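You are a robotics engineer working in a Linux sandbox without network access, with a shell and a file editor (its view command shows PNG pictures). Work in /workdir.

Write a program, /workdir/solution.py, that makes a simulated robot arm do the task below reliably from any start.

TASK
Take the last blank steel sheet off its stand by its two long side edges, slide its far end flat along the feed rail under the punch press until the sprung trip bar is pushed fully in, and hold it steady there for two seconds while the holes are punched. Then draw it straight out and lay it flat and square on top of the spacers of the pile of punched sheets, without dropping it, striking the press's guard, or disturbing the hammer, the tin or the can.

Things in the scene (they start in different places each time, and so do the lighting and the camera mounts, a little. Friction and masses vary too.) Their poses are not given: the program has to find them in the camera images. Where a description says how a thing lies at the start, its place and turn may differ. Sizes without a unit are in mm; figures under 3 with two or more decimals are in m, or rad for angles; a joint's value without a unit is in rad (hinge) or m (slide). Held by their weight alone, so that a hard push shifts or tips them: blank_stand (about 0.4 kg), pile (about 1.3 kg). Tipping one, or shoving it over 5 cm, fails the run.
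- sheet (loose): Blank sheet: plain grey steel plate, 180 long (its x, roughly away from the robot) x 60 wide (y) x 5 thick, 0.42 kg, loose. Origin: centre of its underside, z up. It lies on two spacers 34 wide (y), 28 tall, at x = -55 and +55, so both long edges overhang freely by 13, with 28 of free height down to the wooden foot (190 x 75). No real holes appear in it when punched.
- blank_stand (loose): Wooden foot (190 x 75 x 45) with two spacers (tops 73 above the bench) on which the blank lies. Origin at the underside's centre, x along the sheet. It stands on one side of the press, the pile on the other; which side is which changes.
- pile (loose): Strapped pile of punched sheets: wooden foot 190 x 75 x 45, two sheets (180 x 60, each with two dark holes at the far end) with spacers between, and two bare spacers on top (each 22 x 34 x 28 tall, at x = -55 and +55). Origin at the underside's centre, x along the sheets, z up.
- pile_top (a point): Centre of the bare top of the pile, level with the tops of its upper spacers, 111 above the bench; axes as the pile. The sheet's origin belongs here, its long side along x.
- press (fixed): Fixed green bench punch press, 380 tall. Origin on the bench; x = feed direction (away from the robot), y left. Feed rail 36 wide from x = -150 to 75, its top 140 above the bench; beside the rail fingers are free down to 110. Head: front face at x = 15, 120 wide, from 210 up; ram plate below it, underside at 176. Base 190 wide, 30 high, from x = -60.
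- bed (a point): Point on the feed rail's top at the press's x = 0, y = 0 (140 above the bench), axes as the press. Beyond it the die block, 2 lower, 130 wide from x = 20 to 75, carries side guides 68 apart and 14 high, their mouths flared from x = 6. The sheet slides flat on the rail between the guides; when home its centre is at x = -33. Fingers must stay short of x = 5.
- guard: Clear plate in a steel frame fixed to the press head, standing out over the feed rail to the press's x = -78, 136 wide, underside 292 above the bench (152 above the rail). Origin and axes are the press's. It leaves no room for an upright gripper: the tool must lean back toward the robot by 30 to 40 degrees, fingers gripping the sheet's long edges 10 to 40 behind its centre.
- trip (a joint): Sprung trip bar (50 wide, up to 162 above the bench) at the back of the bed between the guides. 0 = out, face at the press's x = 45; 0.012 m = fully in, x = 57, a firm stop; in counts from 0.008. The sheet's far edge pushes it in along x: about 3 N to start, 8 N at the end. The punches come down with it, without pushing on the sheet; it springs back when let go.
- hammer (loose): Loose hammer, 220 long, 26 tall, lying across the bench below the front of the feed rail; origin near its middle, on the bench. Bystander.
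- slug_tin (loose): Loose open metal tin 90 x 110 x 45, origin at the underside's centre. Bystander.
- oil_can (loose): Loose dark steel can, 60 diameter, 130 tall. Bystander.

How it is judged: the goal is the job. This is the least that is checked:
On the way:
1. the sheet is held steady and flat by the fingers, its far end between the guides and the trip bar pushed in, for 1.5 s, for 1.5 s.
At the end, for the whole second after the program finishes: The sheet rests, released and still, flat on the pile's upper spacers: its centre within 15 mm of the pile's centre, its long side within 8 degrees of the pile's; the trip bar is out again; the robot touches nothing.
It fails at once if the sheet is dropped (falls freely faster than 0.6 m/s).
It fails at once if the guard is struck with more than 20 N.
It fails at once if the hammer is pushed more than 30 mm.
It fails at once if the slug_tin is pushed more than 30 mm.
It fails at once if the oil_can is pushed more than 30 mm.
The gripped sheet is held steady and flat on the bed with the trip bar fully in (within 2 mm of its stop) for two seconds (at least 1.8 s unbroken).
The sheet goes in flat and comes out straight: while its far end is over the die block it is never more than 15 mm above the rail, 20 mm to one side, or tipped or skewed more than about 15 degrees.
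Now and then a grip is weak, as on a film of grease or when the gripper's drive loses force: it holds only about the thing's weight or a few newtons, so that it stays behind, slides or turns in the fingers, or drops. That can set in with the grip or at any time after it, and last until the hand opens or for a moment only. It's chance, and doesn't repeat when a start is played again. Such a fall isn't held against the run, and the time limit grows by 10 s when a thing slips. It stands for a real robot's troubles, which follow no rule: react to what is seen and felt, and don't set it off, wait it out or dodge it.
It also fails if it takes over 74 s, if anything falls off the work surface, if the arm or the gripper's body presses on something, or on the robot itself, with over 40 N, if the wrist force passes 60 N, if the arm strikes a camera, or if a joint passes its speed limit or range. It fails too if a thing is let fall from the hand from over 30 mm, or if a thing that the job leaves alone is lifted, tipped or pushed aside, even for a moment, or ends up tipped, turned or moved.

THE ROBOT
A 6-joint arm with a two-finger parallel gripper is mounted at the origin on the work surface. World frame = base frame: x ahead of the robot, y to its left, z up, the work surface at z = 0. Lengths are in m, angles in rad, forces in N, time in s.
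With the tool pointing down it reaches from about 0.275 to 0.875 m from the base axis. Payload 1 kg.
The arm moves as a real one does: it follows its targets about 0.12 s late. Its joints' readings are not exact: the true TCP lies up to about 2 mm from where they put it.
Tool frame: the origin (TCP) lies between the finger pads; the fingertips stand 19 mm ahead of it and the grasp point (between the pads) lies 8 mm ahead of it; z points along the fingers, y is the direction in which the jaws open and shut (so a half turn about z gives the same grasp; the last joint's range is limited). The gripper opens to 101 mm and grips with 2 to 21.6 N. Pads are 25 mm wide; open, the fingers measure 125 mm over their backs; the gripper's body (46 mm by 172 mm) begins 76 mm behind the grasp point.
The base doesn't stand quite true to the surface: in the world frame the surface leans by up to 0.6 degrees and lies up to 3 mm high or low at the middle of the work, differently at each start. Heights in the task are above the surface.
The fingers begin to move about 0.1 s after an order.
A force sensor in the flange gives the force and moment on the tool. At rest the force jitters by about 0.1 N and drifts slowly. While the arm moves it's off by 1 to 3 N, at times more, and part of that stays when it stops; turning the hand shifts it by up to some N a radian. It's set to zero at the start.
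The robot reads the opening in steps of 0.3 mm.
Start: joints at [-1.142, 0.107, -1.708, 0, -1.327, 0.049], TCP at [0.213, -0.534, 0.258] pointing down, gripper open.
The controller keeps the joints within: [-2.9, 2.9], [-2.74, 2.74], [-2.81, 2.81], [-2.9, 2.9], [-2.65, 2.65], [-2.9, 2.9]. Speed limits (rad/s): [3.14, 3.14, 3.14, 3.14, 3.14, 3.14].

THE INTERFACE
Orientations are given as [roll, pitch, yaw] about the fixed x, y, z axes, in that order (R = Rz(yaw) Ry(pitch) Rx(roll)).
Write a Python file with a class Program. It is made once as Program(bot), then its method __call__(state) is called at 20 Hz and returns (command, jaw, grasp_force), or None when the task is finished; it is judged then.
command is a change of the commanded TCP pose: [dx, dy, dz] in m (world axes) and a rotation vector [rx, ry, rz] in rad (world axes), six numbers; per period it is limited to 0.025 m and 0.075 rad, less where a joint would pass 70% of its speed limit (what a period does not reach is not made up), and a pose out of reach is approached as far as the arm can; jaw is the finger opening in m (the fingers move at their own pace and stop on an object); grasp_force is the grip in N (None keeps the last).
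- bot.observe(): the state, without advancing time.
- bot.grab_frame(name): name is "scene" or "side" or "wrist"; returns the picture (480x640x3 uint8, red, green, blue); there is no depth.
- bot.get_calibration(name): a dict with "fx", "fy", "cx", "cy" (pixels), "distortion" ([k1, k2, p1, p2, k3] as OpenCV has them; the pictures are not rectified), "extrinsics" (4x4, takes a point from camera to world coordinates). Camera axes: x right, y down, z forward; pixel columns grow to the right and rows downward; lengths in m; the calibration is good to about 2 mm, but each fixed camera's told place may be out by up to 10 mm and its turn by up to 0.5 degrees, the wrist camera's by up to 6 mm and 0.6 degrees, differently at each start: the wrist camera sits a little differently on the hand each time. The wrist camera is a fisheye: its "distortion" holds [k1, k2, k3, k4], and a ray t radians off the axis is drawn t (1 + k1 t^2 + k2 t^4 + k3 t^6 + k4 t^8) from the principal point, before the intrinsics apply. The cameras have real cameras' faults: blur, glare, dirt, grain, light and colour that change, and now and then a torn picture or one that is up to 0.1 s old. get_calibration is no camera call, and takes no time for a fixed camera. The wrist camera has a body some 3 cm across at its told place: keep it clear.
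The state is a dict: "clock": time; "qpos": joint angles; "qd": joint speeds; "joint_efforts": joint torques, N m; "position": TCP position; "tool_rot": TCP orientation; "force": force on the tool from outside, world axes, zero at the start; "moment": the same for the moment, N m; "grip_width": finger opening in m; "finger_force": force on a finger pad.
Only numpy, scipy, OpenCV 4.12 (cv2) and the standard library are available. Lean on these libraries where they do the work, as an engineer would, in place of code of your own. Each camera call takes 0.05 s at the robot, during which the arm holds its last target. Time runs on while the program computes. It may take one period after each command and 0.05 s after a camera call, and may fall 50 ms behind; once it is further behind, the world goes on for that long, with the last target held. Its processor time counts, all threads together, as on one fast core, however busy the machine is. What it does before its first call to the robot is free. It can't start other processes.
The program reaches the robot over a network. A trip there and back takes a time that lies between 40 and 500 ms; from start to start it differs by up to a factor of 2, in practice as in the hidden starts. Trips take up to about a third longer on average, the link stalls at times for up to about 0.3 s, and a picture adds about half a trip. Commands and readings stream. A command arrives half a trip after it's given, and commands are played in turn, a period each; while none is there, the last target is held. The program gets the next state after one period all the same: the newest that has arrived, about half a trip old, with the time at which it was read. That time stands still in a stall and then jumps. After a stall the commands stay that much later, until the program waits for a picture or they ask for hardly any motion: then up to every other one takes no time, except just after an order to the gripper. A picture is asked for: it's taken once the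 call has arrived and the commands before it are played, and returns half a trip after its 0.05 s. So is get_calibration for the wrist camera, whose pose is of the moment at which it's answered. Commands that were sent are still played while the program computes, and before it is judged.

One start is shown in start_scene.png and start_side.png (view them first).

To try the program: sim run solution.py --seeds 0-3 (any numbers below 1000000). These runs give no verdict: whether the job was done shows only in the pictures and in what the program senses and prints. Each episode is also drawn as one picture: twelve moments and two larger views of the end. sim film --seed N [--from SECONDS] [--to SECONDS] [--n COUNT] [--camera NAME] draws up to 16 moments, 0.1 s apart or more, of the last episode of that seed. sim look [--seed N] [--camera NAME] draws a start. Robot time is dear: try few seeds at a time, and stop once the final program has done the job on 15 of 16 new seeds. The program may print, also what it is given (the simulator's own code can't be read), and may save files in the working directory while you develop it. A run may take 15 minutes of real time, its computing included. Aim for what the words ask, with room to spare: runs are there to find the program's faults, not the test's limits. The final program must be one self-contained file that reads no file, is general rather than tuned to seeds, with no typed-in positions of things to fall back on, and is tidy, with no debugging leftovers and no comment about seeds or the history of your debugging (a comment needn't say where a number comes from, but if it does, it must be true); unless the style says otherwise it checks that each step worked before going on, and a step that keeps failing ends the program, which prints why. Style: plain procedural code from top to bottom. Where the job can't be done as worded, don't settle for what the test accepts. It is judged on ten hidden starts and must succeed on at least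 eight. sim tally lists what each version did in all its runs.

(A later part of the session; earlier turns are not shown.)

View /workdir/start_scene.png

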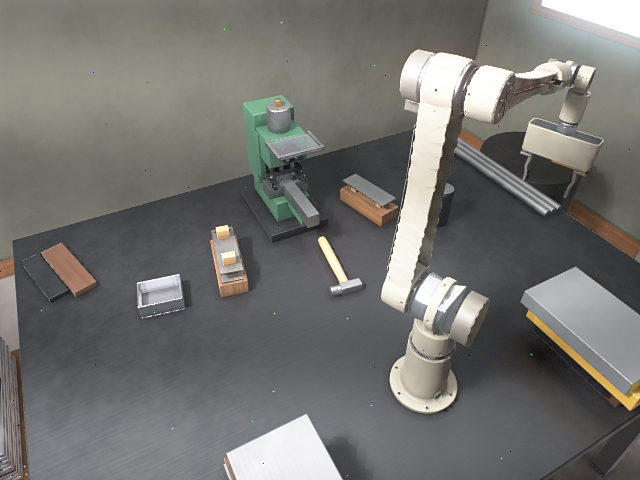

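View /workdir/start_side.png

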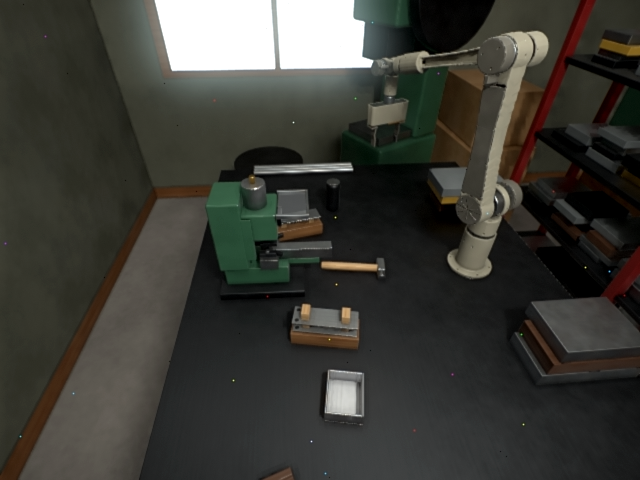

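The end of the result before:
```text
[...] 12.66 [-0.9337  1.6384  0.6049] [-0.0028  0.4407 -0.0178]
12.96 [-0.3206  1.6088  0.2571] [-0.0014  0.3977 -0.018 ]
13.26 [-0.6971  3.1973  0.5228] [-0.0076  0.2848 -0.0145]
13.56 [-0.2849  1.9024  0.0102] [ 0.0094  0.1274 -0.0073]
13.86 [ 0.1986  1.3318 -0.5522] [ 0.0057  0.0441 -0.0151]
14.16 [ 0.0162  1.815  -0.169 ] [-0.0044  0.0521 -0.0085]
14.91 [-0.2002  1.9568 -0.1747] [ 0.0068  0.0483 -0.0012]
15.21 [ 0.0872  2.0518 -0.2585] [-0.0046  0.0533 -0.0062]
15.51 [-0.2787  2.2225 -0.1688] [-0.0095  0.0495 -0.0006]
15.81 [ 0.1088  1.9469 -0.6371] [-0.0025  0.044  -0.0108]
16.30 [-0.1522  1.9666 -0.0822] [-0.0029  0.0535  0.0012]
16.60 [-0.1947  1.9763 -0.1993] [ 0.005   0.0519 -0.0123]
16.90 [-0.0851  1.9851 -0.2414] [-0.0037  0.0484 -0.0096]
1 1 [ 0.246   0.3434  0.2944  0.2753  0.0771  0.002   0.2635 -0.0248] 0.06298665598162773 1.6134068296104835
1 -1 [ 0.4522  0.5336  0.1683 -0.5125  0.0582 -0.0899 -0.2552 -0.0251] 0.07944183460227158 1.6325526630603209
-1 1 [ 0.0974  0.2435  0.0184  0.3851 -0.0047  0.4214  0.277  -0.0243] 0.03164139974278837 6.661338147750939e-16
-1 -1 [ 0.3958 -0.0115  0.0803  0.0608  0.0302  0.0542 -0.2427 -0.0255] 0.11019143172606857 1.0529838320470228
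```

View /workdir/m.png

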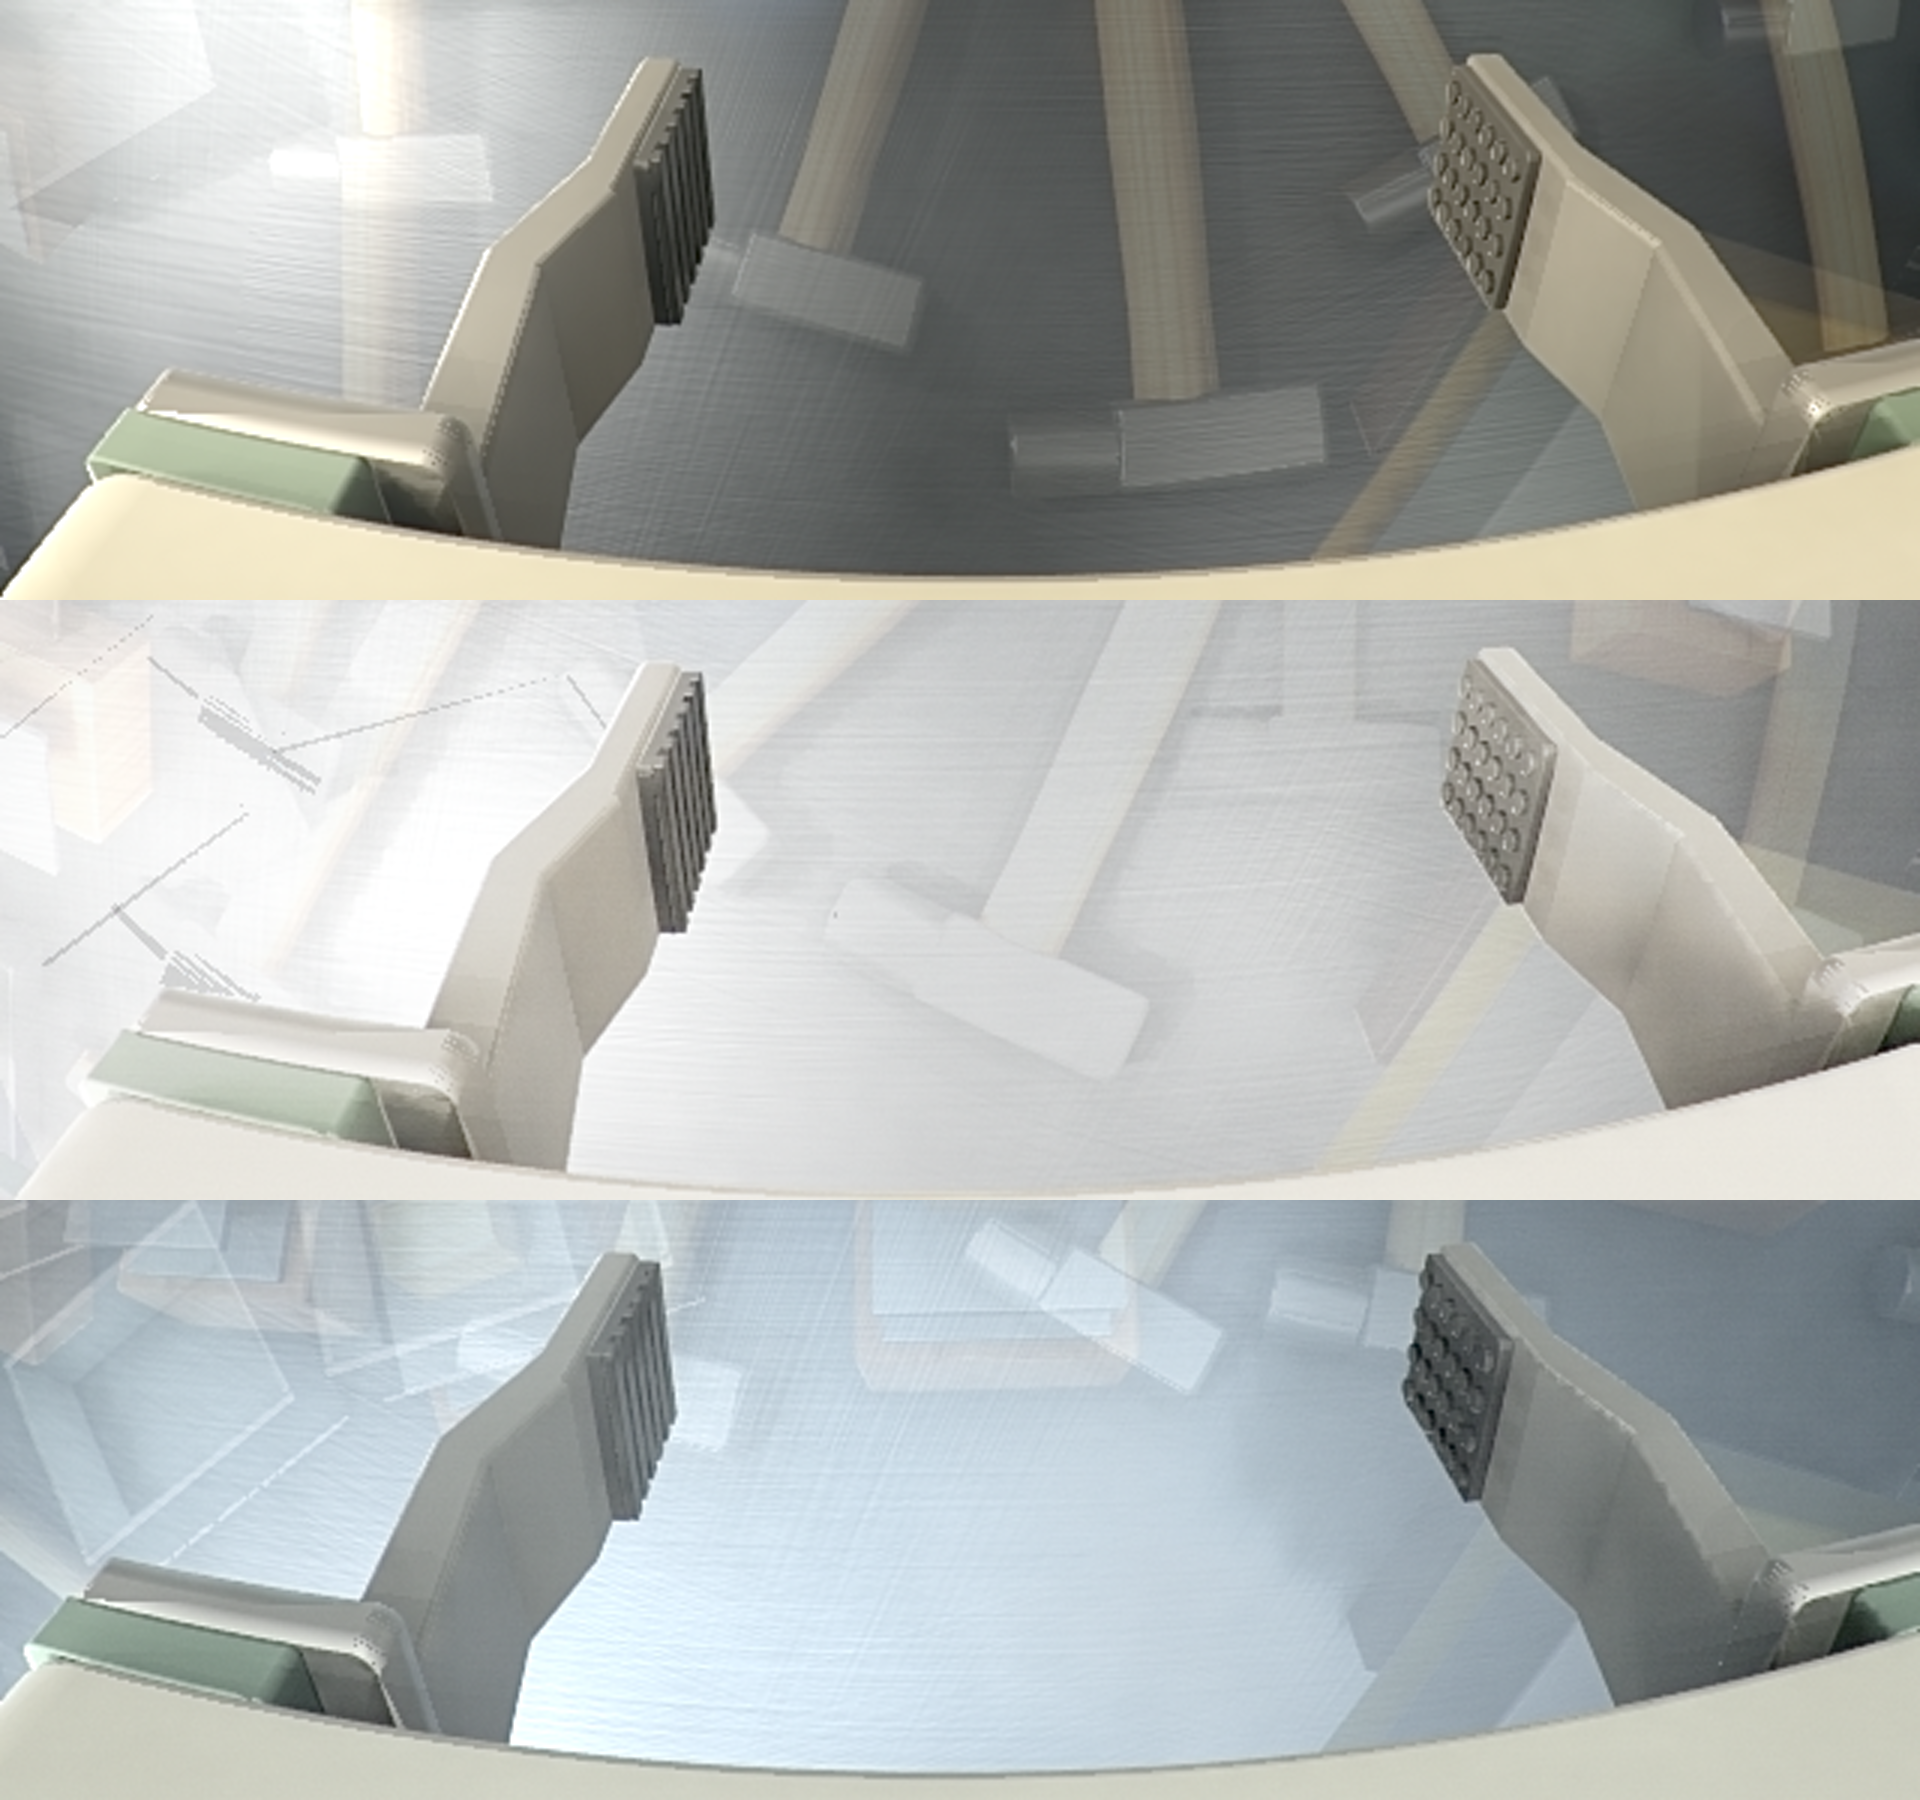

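```bash
cd /workdir; cat > t3.py <<'E'
import pickle,glob,cv2,numpy as np
from scipy.spatial.transform import Rotation as Ro
from scipy.optimize import least_squares
np.set_printoptions(precision=4,suppress=True,linewidth=200)
Q=[];P=[];RR=[]
for n,f in enumerate(sorted(glob.glob('data/p1_*'))):
    D=pickle.load(open(f,'rb'))
    for st,p,r in D['log'][::5]: Q.append(st['qpos']);P.append(st['position']);RR.append(Ro.from_euler('xyz',st['tool_rot']).as_matrix())
Q=np.array(Q);P=np.array(P);RR=np.array(RR)
def fk(a,q):
    a=a.reshape(-1,3)
    R=Ro.from_euler('z',q[:,0]);p=R.apply(a[0])
    R=R*Ro.from_euler('y',q[:,1]);p=p+R.apply(a[1])
    R=R*Ro.from_euler('y',-q[:,2]);p=p+R.apply(a[2])
    R=R*Ro.from_euler('z',q[:,3]);p=p+R.apply(a[3])
    R=R*Ro.from_euler('y',-q[:,4]);p=p+R.apply(a[4])
    R=R*Ro.from_euler('z',q[:,5])
    return p,R
r=least_squares(lambda a:np.r_[(fk(a,Q)[0]-P).ravel(),a*1e-5],np.zeros(15));print(r.x.reshape(-1,3),np.abs(r.fun).max());C=fk(r.x,Q)[1].as_matrix()[0].T@RR[0];print(C)
a=r.x
def ik(p,yaw,lean):
    Rt=Ro.from_euler('xyz',[np.pi,-np.radians(lean),np.radians(yaw)])
    def f(q):
        pp,R=fk(a,q[None]);return np.r_[pp[0]-p,(R[0]*Ro.from_matrix(C)*Rt.inv()).as_rotvec()]
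    return least_squares(f,[np.arctan2(p[1],p[0]),-.6,-2.3,0,-1,0]).x
for z in (.05,.08,.15,.18,.22,.28):
  for x in (.33,.36,.39,.42,.5):
    print(x,z,ik([x,0,z],0,40),ik([x,0,z],12,40))
E
python3 t3.py
```

```text
[[ 0.      0.0042  0.2654]
 [ 0.      0.0042  0.4095]
 [-0.      0.0042  0.2734]
 [ 0.     -0.0204  0.2734]
 [ 0.     -0.0204  0.2831]] 4.094599999758918e-06
[[-1. -0. -0.]
 [ 0. -1.  0.]
 [-0.  0.  1.]]
0.33 0.05 [ 0.1852 -1.1926 -3.0564 -0.2117 -0.5986  0.3182] [-0.0798 -1.0274 -2.9666  0.3562 -0.5536 -0.5306]
0.36 0.05 [ 0.1476 -0.7797 -2.9317 -0.3139 -0.3111  0.4131] [-0.0826 -0.7116 -2.8442  0.5239 -0.379  -0.719 ]
0.39 0.05 [ 0.1171 -0.561  -2.8463 -0.4381 -0.178   0.5219] [-0.0883 -0.5186 -2.7458  0.6827 -0.3035 -0.8908]
0.42 0.05 [ 0.0862 -0.4067 -2.7748 -0.6231 -0.0949  0.6871] [-0.0925 -0.3766 -2.6581  0.8148 -0.2658 -1.0311]
0.5 0.05 [-0.0056 -0.1513 -2.5995 -1.2542  0.005   1.2498] [-0.0878 -0.1085 -2.4499  0.9978 -0.226  -1.2165]
0.33 0.08 [ 0.1871 -1.3256 -3.034  -0.1761 -0.7515  0.2733] [-0.0737 -1.1747 -2.958   0.2825 -0.6999 -0.4378]
0.36 0.08 [ 0.1533 -0.9247 -2.9159 -0.2195 -0.4678  0.3144] [-0.0685 -0.8534 -2.8462  0.3768 -0.4998 -0.5494]
0.39 0.08 [ 0.129  -0.692  -2.8278 -0.2642 -0.3221  0.3502] [-0.0664 -0.6459 -2.7532  0.4728 -0.3946 -0.6547]
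0.42 0.08 [ 0.1102 -0.5238 -2.7495 -0.3131 -0.2316  0.3898] [-0.0658 -0.4903 -2.6679  0.5633 -0.3333 -0.7511]
0.5 0.08 [ 0.0761 -0.2147 -2.5569 -0.4453 -0.1137  0.5011] [-0.0619 -0.1959 -2.4595  0.7263 -0.2624 -0.919 ]
0.33 0.15 [ 0.1882 -1.3686 -2.9156 -0.1528 -0.911   0.239 ] [-0.0701 -1.2813 -2.8632  0.2295 -0.8939 -0.3618]
0.36 0.15 [ 0.1562 -1.0967 -2.8358 -0.1529 -0.7162  0.2358] [-0.0603 -1.0366 -2.7851  0.2598 -0.73   -0.4043]
0.39 0.15 [ 0.1334 -0.8883 -2.7615 -0.1566 -0.5803  0.2337] [-0.0537 -0.8438 -2.7102  0.2941 -0.6147 -0.446 ]
0.42 0.15 [ 0.1164 -0.7202 -2.6898 -0.1615 -0.4826  0.2327] [-0.0489 -0.6855 -2.637   0.3294 -0.5323 -0.4862]
0.5 0.15 [ 0.0868 -0.3862 -2.5026 -0.1711 -0.3334  0.2284] [-0.0405 -0.3649 -2.4453  0.4109 -0.4094 -0.5734]
0.33 0.18 [ 0.1884 -1.3529 -2.8561 -0.1481 -0.9543  0.2311] [-0.0695 -1.2815 -2.8092  0.2199 -0.9468 -0.3459]
0.36 0.18 [ 0.1566 -1.1231 -2.7882 -0.1417 -0.7894  0.2205] [-0.0592 -1.0696 -2.7422  0.2394 -0.8032 -0.3757]
0.39 0.18 [ 0.1339 -0.9335 -2.7212 -0.1396 -0.6649  0.2129] [-0.052  -0.8917 -2.675   0.2627 -0.6943 -0.406 ]
0.42 0.18 [ 0.117  -0.7736 -2.6545 -0.1394 -0.5704  0.2073] [-0.0467 -0.7399 -2.6073  0.2875 -0.6119 -0.4355]
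0.5 0.18 [ 0.0874 -0.4424 -2.4749 -0.1393 -0.4163  0.1946] [-0.0376 -0.4208 -2.4249  0.3478 -0.4793 -0.502 ]
0.33 0.22 [ 0.1886 -1.3222 -2.7739 -0.1432 -1.0052  0.2223] [-0.069  -1.2654 -2.732   0.2107 -1.0063 -0.3295]
0.36 0.22 [ 0.1569 -1.134  -2.7178 -0.1318 -0.8701  0.2059] [-0.0583 -1.0882 -2.6765  0.2215 -0.8852 -0.3488]
0.39 0.22 [ 0.1343 -0.9682 -2.6594 -0.1252 -0.7607  0.194 ] [-0.0507 -0.9305 -2.618   0.2357 -0.7868 -0.3691]
0.42 0.22 [ 0.1174 -0.8216 -2.5991 -0.1211 -0.673   0.1849] [-0.0451 -0.79   -2.5573  0.2515 -0.7081 -0.3895]
0.5 0.22 [ 0.0879 -0.5017 -2.431  -0.114  -0.5188  0.1665] [-0.0354 -0.4802 -2.3874  0.2926 -0.5706 -0.4373]
0.33 0.28 [ 0.1888 -1.266  -2.6471 -0.1376 -1.0751  0.2111] [-0.0685 -1.2227 -2.6099  0.2009 -1.0839 -0.3102]
0.36 0.28 [ 0.1572 -1.1195 -2.6025 -0.1223 -0.97    0.1902] [-0.0575 -1.0825 -2.566   0.2046 -0.9874 -0.3203]
0.39 0.28 [ 0.1346 -0.9828 -2.554  -0.1122 -0.8799  0.175 ] [-0.0497 -0.9508 -2.5177  0.2111 -0.9042 -0.3321]
0.42 0.28 [ 0.1177 -0.856  -2.5021 -0.105  -0.8035  0.1634] [-0.0439 -0.828  -2.4657  0.2193 -0.8337 -0.3445]
0.5 0.28 [ 0.0881 -0.5608 -2.3509 -0.0927 -0.6574  0.1411] [-0.0337 -0.5402 -2.3136  0.2428 -0.6993 -0.3751]
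```

```bash
cd /workdir; cat > t4.py <<'E'
import pickle,glob,cv2,numpy as np
F=sorted(glob.glob('data/p1_*'))
def Z(im,x0,y0,w,h,s):
    c=im[y0:y0+h,x0:x0+w].astype('f');c=np.clip(c/np.percentile(c,99),0,1)**.7*255
    return cv2.resize(c.astype('u1'),None,fx=s,fy=s,interpolation=cv2.INTER_CUBIC)
D=[pickle.load(open(f,'rb')) for f in F]
W=[[v['im'] for v in d['views'] if v['cam']=='wrist'] for d in D]
a=np.hstack([Z(W[2][4],190,0,240,280,4),Z(W[2][5],200,0,240,280,4)])
b=np.hstack([Z(D[0]['views'][1]['im'],190,150,160,160,6),Z(D[0]['views'][0]['im'],200,90,160,160,6)])
cv2.imwrite('m.png',np.vstack([a,b])[...,::-1])
E
python3 t4.py
```

View /workdir/m.png

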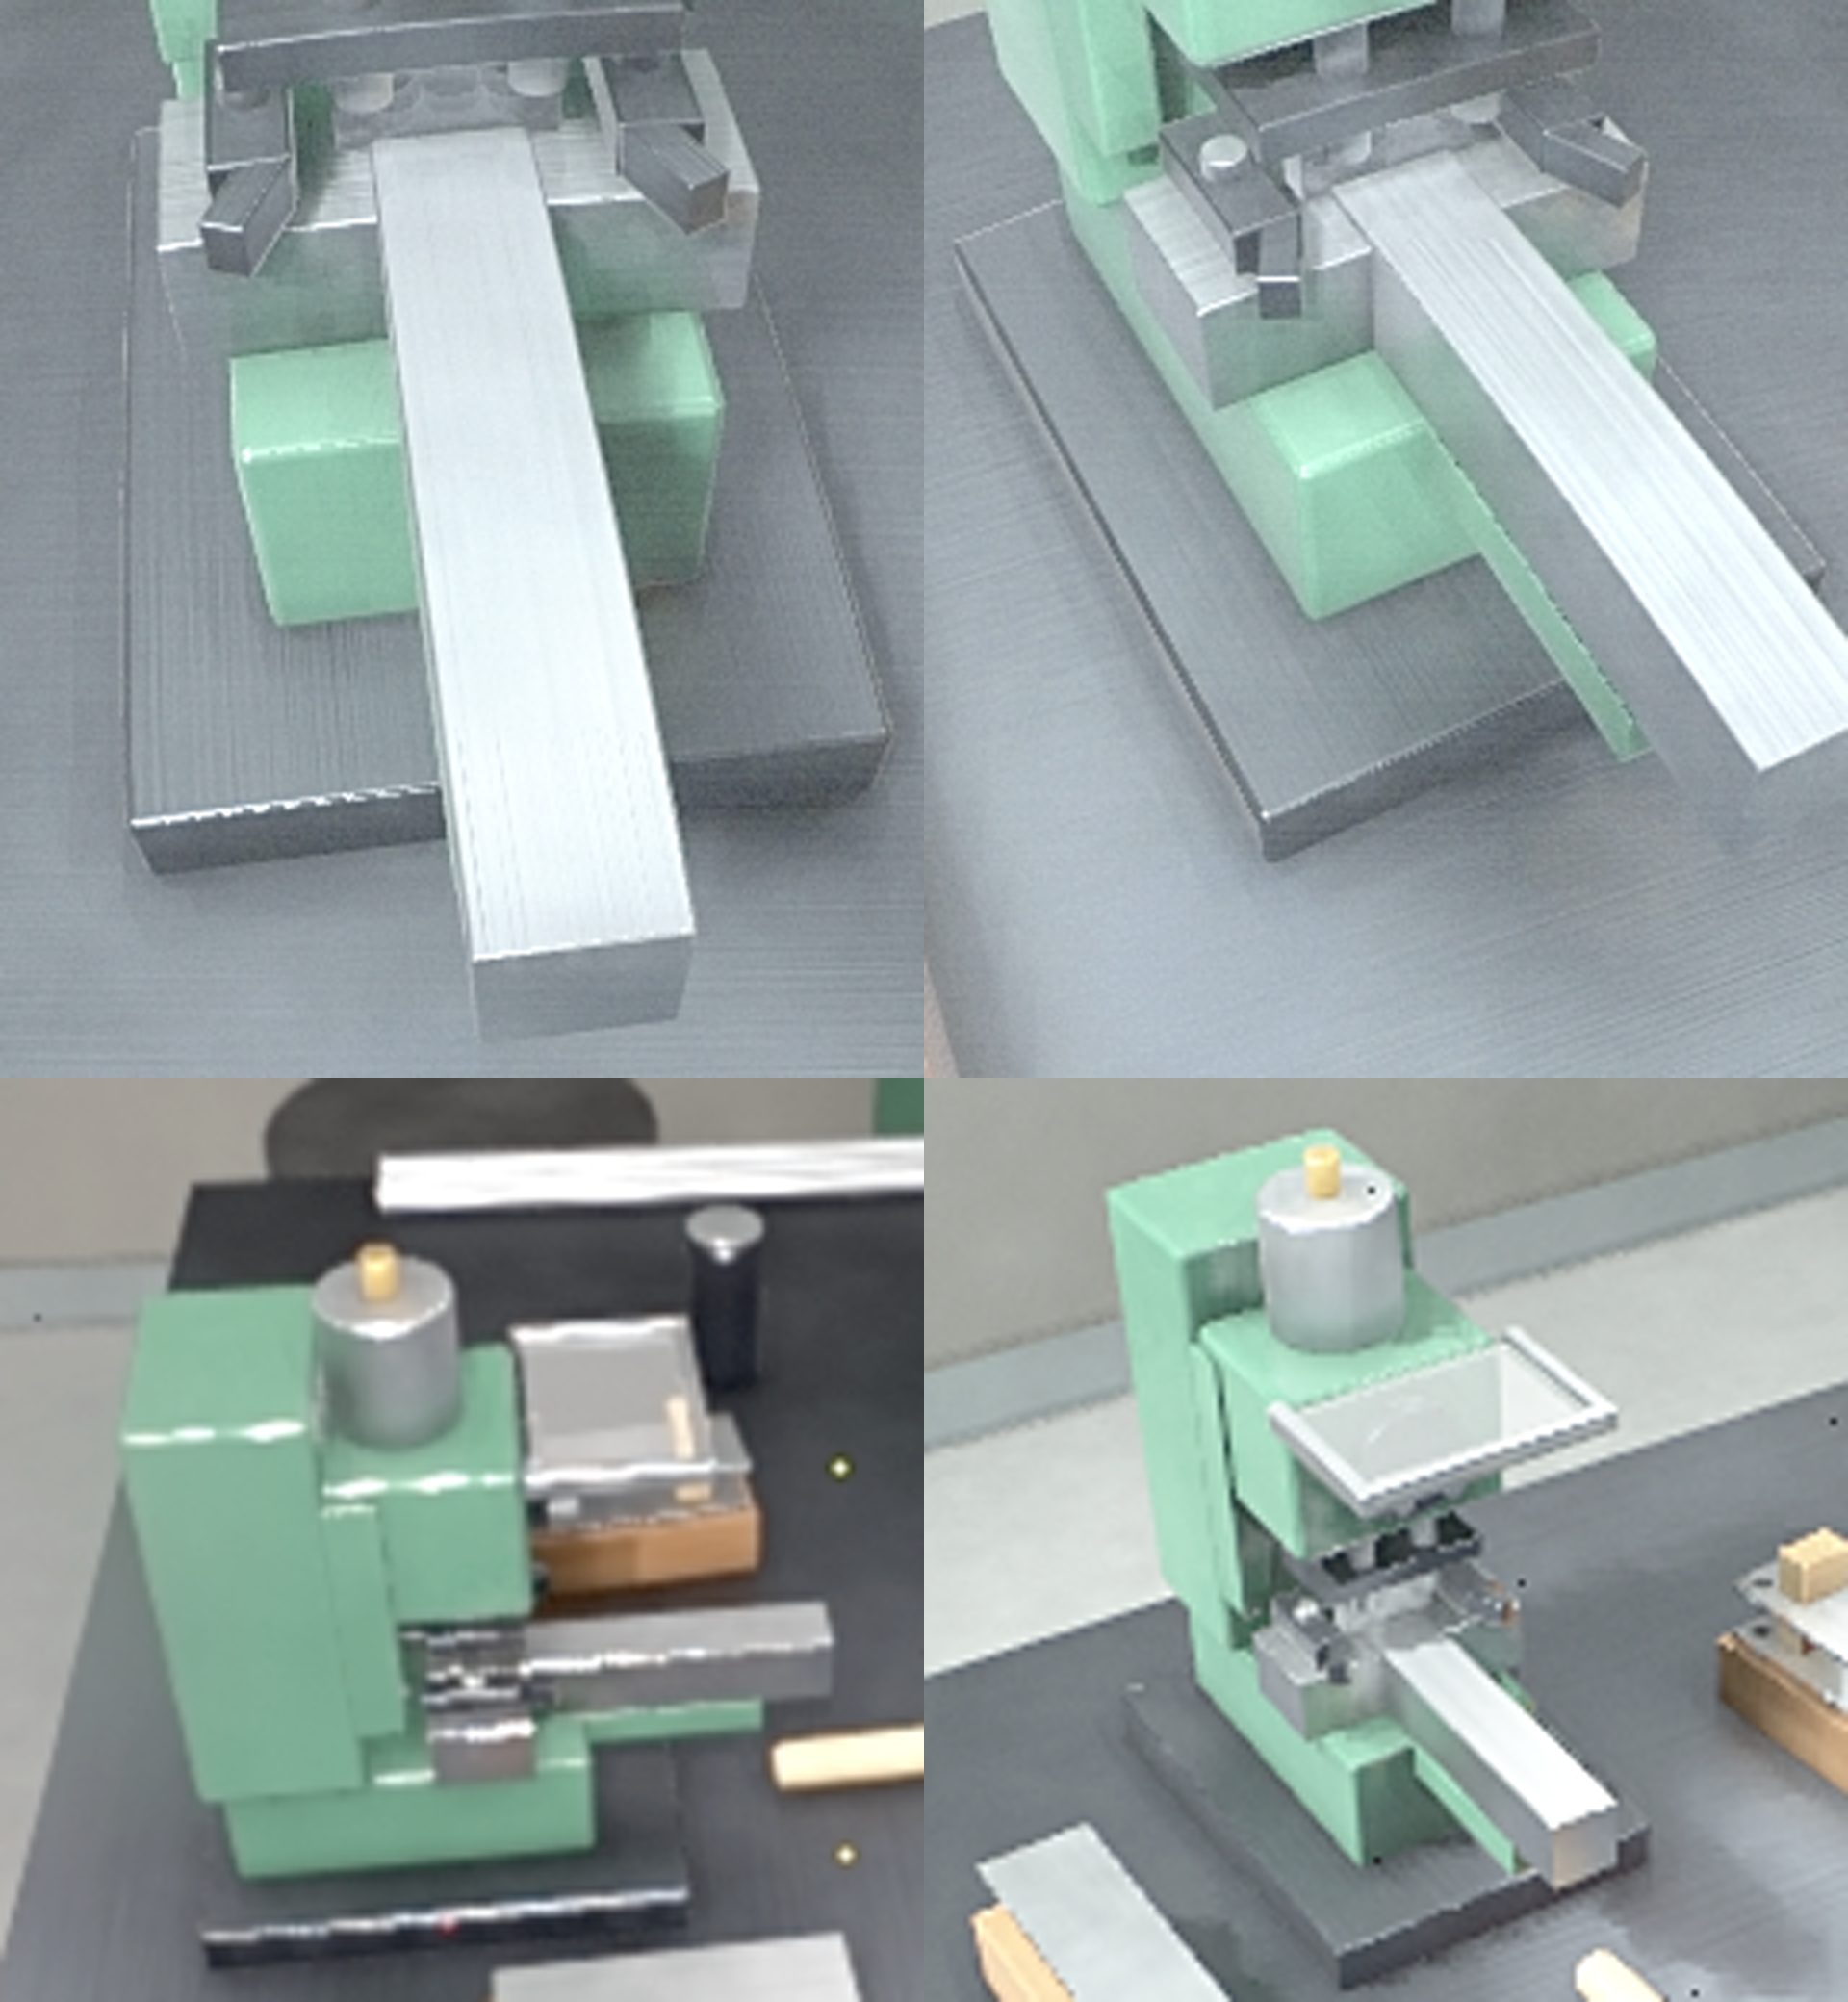

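```bash
cd /workdir; cat > vis.py <<'E'
import itertools
from collections import namedtuple

import cv2
import numpy as np
from scipy.optimize import least_squares
from scipy.spatial.transform import Rotation

# ---------------------------------------------------------------- models
# A model is a list of boxes: (x0, x1, y0, y1, z0, z1 in mm, material).
# "hidden" boxes only cover what is behind them.
SHEET = [(-90, 90, -30, 30, 0, 5, "steel")]
FOOT = [(-95, 95, -37.5, 37.5, 0, 45, "wood")]
STAND = FOOT + [(-90, 90, -30, 30, 73, 78, "steel")]
PILE = FOOT + [(-90, 90, -30, 30, 45, 50, "steel"), (-90, 90, -30, 30, 78, 83, "steel"),
               (-66, -44, -17, 17, 83, 111, "wood"), (44, 66, -17, 17, 83, 111, "wood")]
PRESS = [(-150, 75, -18, 18, 100, 140, "steel"),    # feed rail
         (20, 75, -65, 65, 100, 138, "steel"),      # die block
         (-60, 200, -95, 95, 0, 30, "steel"),       # base
         (-10, 190, -55, 55, 30, 100, "green"),     # pedestal
         (115, 200, -65, 65, 100, 380, "green"),    # column
         (15, 115, -60, 60, 210, 320, "green"),     # head
         (45, 55, -25, 25, 140, 162, "hidden"),     # trip bar
         (6, 75, 34, 55, 138, 152, "hidden"),       # side guides
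         (6, 75, -55, -34, 138, 152, "hidden"),
         (20, 75, -55, 55, 176, 210, "hidden"),     # ram
         (-78, 15, -68, 68, 292, 300, "hidden")]    # guard

View = namedtuple("View", "image calibration fisheye frame")


def pose(x=0.0, y=0.0, z=0.0, yaw=0.0):
    T = np.eye(4)
    T[:3, :3] = Rotation.from_euler("z", yaw).as_matrix()
    T[:3, 3] = x, y, z
    return T


def twist(v):
    """The transform with translation v[:3] and rotation vector v[3:]."""
    T = np.eye(4)
    T[:3, :3] = Rotation.from_rotvec(v[3:]).as_matrix()
    T[:3, 3] = v[:3]
    return T


def apply(T, points):
    return points @ T[:3, :3].T + T[:3, 3]


def project(view, points):
    """Pixels of points given in the camera's frame."""
    c = view.calibration
    rays = points[..., :2] / np.maximum(points[..., 2:], 0.01)
    if view.fisheye:
        rays = cv2.fisheye.distortPoints(rays.reshape(-1, 1, 2), np.eye(3), np.asarray(c["distortion"], float)).reshape(rays.shape)
    return rays * (c["fx"], c["fy"]) + (c["cx"], c["cy"])


def sample(image, pixels):
    """Image values at an (n, m, 2) array of pixels."""
    return cv2.remap(image, pixels.astype(np.float32), None, cv2.INTER_LINEAR, borderMode=cv2.BORDER_REPLICATE)


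def bounds(model):
    b = np.array([box[:6] for box in model], float) / 1000
    return b[:, 0::2], b[:, 1::2]


def in_sight(model, points, eye):
    """Which points no box of the model hides from the eye."""
    low, high = bounds(model)
    ray = (eye - points)[:, None]
    ray = np.where(np.abs(ray) < 1e-9, 1e-9, ray)
    a, b = (low + 2e-4 - points[:, None]) / ray, (high - 2e-4 - points[:, None]) / ray
    enter, leave = np.minimum(a, b).max(2), np.maximum(a, b).min(2)
    return ~((enter < leave) & (leave > 0) & (enter < 1)).any(1)


def box_edges(model, step):
    """Points along the boxes' edges, and the edges' directions."""
    points, directions = [], []
    for box, low, high in zip(model, *bounds(model)):
        if box[6] == "hidden":
            continue
        for axis in range(3):
            n = int((high - low)[axis] / step)
            others = [i for i in range(3) if i != axis]
            for corner in itertools.product(*[(low[i], high[i]) for i in others]):
                p = np.empty((n, 3))
                p[:, others] = corner
                p[:, axis] = np.linspace(low[axis], high[axis], 2 * n + 1)[1::2]
                points.append(p)
                directions.append(np.tile(np.eye(3)[axis], (n, 1)))
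    return np.vstack(points), np.vstack(directions)


def find_edges(view, points, directions, reach):
    """For model edge points in the camera's frame: the picture's edge nearby, its normal, a weight."""
    pixels = project(view, points)
    tangent = project(view, points + 1e-3 * directions) - pixels
    tangent /= np.linalg.norm(tangent, axis=1, keepdims=True) + 1e-9
    normal = tangent[:, ::-1] * (1, -1)
    steps = np.arange(-reach - 1.5, reach + 1.51, 0.5)
    line = pixels[:, None] + steps[:, None] * normal[:, None]
    profile = np.mean([sample(view.image, line + k * tangent[:, None]) for k in (-3, -1.5, 0, 1.5, 3)], 0)
    slope = np.linalg.norm(profile[:, 3:] - profile[:, :-3], axis=2)
    offsets = (steps[3:] + steps[:-3]) / 2
    before, here, after = slope[:, :-2], slope[:, 1:-1], slope[:, 2:]
    peak = (here >= before) & (here > after)
    best = np.argmax(peak * np.sqrt(here) * np.exp(-0.5 * (offsets[1:-1] / (0.7 * reach)) ** 2), 1)
    i = np.arange(len(best))
    before, here, after = before[i, best], here[i, best], after[i, best]
    shift = offsets[best + 1] + 0.25 * (before - after) / np.minimum(before - 2 * here + after, -1e-9)
    noise = np.median(slope) + 1e-3
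    weight = np.clip((here / noise - 1.5) / 4, 0, 1) * peak[i, best] * in_picture(pixels)
    return pixels + np.clip(shift, -reach, reach)[:, None] * normal, normal, weight


def in_picture(pixels):
    return ((pixels > 3) & (pixels < (636, 476))).all(-1)


def prepare(picture):
    """Brightness (logarithmic) and two colour channels, free of specks."""
    rgb = np.log(cv2.GaussianBlur(picture.astype(np.float32), (0, 0), 0.8) + 20)
    mix = np.array([[0.33, 0.34, 0.33], [1, 0, -1], [-0.7, 1.4, -0.7]], np.float32)
    return cv2.transform(rgb, mix)
E
cat > dev.py <<'E'
import pickle,glob,sys,time
from vis import *
np.set_printoptions(precision=4,suppress=True,linewidth=200)
M0=np.array([[0,-.9575,-.2884,.078],[1,0,0,-.0156],[0,-.2884,.9575,-.1285],[0,0,0,1]]);M0[:3,:3]=Rotation.from_matrix(M0[:3,:3]).as_matrix()
def tool(st):
    T=np.eye(4);T[:3,:3]=Rotation.from_euler('xyz',st['tool_rot']).as_matrix();T[:3,3]=st['position'];return T
def load(f):
    D=pickle.load(open(f,'rb'));V=[]
    for v in D['views']:
        v['view']=View(prepare(v['im']),v['k'],v['cam']=='wrist',v['k']['extrinsics'])
    return D['views']
def draw(v,items,s=2,cam=None):
    c=v['im'].astype('f');c=(np.clip(c/np.percentile(c,99),0,1)**.7*255).astype('u1')
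    im=cv2.resize(c,None,fx=s,fy=s,interpolation=cv2.INTER_CUBIC)
    for model,T in items:
        C=np.linalg.inv(v['view'].frame if cam is None else cam)@T
        p,d=box_edges(model,.004);p=p[in_sight(model,p,np.linalg.inv(C)[:3,3])]
        for u in project(v['view'],apply(C,p)):
            if abs(u).max()<2000: cv2.circle(im,tuple(((u+.5)*s-.5).round().astype(int)),1,(255,0,0),-1)
    return im
def ray(view,px):
    c=view.calibration;K=np.array([[c['fx'],0,c['cx']],[0,c['fy'],c['cy']],[0,0,1]])
    px=np.array(px,float).reshape(-1,1,2)
    r=cv2.fisheye.undistortPoints(px,K,c['distortion']) if view.fisheye else cv2.undistortPoints(px,K,None)
    return np.c_[r.reshape(-1,2),np.ones(len(px))]
def onplane(view,px,z,C=None):
    C=view.frame if C is None else C
    r=ray(view,px)@C[:3,:3].T;return C[:3,3]+r*((z-C[2,3])/r[:,2])[:,None]
E
cat > t5.py <<'E'
from dev import *
F=sorted(glob.glob('data/p1_*'))
V=load(F[2]);W=[v for v in V if v['cam']=='wrist']
print([ (np.linalg.inv(tool(v['st']))@v['k']['extrinsics'])[:3,3] for v in W])
p=onplane(W[4]['view'],[(313,249),(370,242),(287,37),(326,33)],.14);print(p)
a=(p[0]+p[1])/2;b=(p[2]+p[3])/2;yaw=np.arctan2(*(b-a)[1::-1]);T=pose(a[0]+.15*np.cos(yaw),a[1]+.15*np.sin(yaw),0,yaw);print(T)
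ims=[draw(v,[(PRESS,T)]) for v in (W[4],W[5])]+[draw(V[0],[(PRESS,T)],4)[300:1260,600:1880],draw(V[1],[(PRESS,T)],4)[500:1460,500:1780]]
cv2.imwrite('m.png',np.vstack([np.hstack([i[:700,200:1150] for i in ims[:2]]),np.hstack([i[:,:950] for i in ims[2:]])])[...,::-1])
E
python3 t5.py
```

View /workdir/m.png

```text
[array([ 0.078 , -0.0155, -0.1288]), array([ 0.078 , -0.0156, -0.1286]), array([ 0.0778, -0.0156, -0.1285]), array([ 0.078 , -0.0155, -0.1287]), array([ 0.0779, -0.0155, -0.1285]), array([ 0.078 , -0.0155, -0.1287]), array([ 0.0779, -0.0155, -0.1286]), array([ 0.078 , -0.0155, -0.1287]), array([ 0.078 , -0.0155, -0.1286]), array([ 0.078 , -0.0155, -0.1286])]
[[0.4273 0.0545 0.14  ]
 [0.4323 0.0206 0.14  ]
 [0.6177 0.0809 0.14  ]
 [0.6233 0.0482 0.14  ]]
[[ 0.9901 -0.1402  0.      0.5783]
 [ 0.1402  0.9901  0.      0.0586]
 [ 0.      0.      1.      0.    ]
 [ 0.      0.      0.      1.    ]]
```

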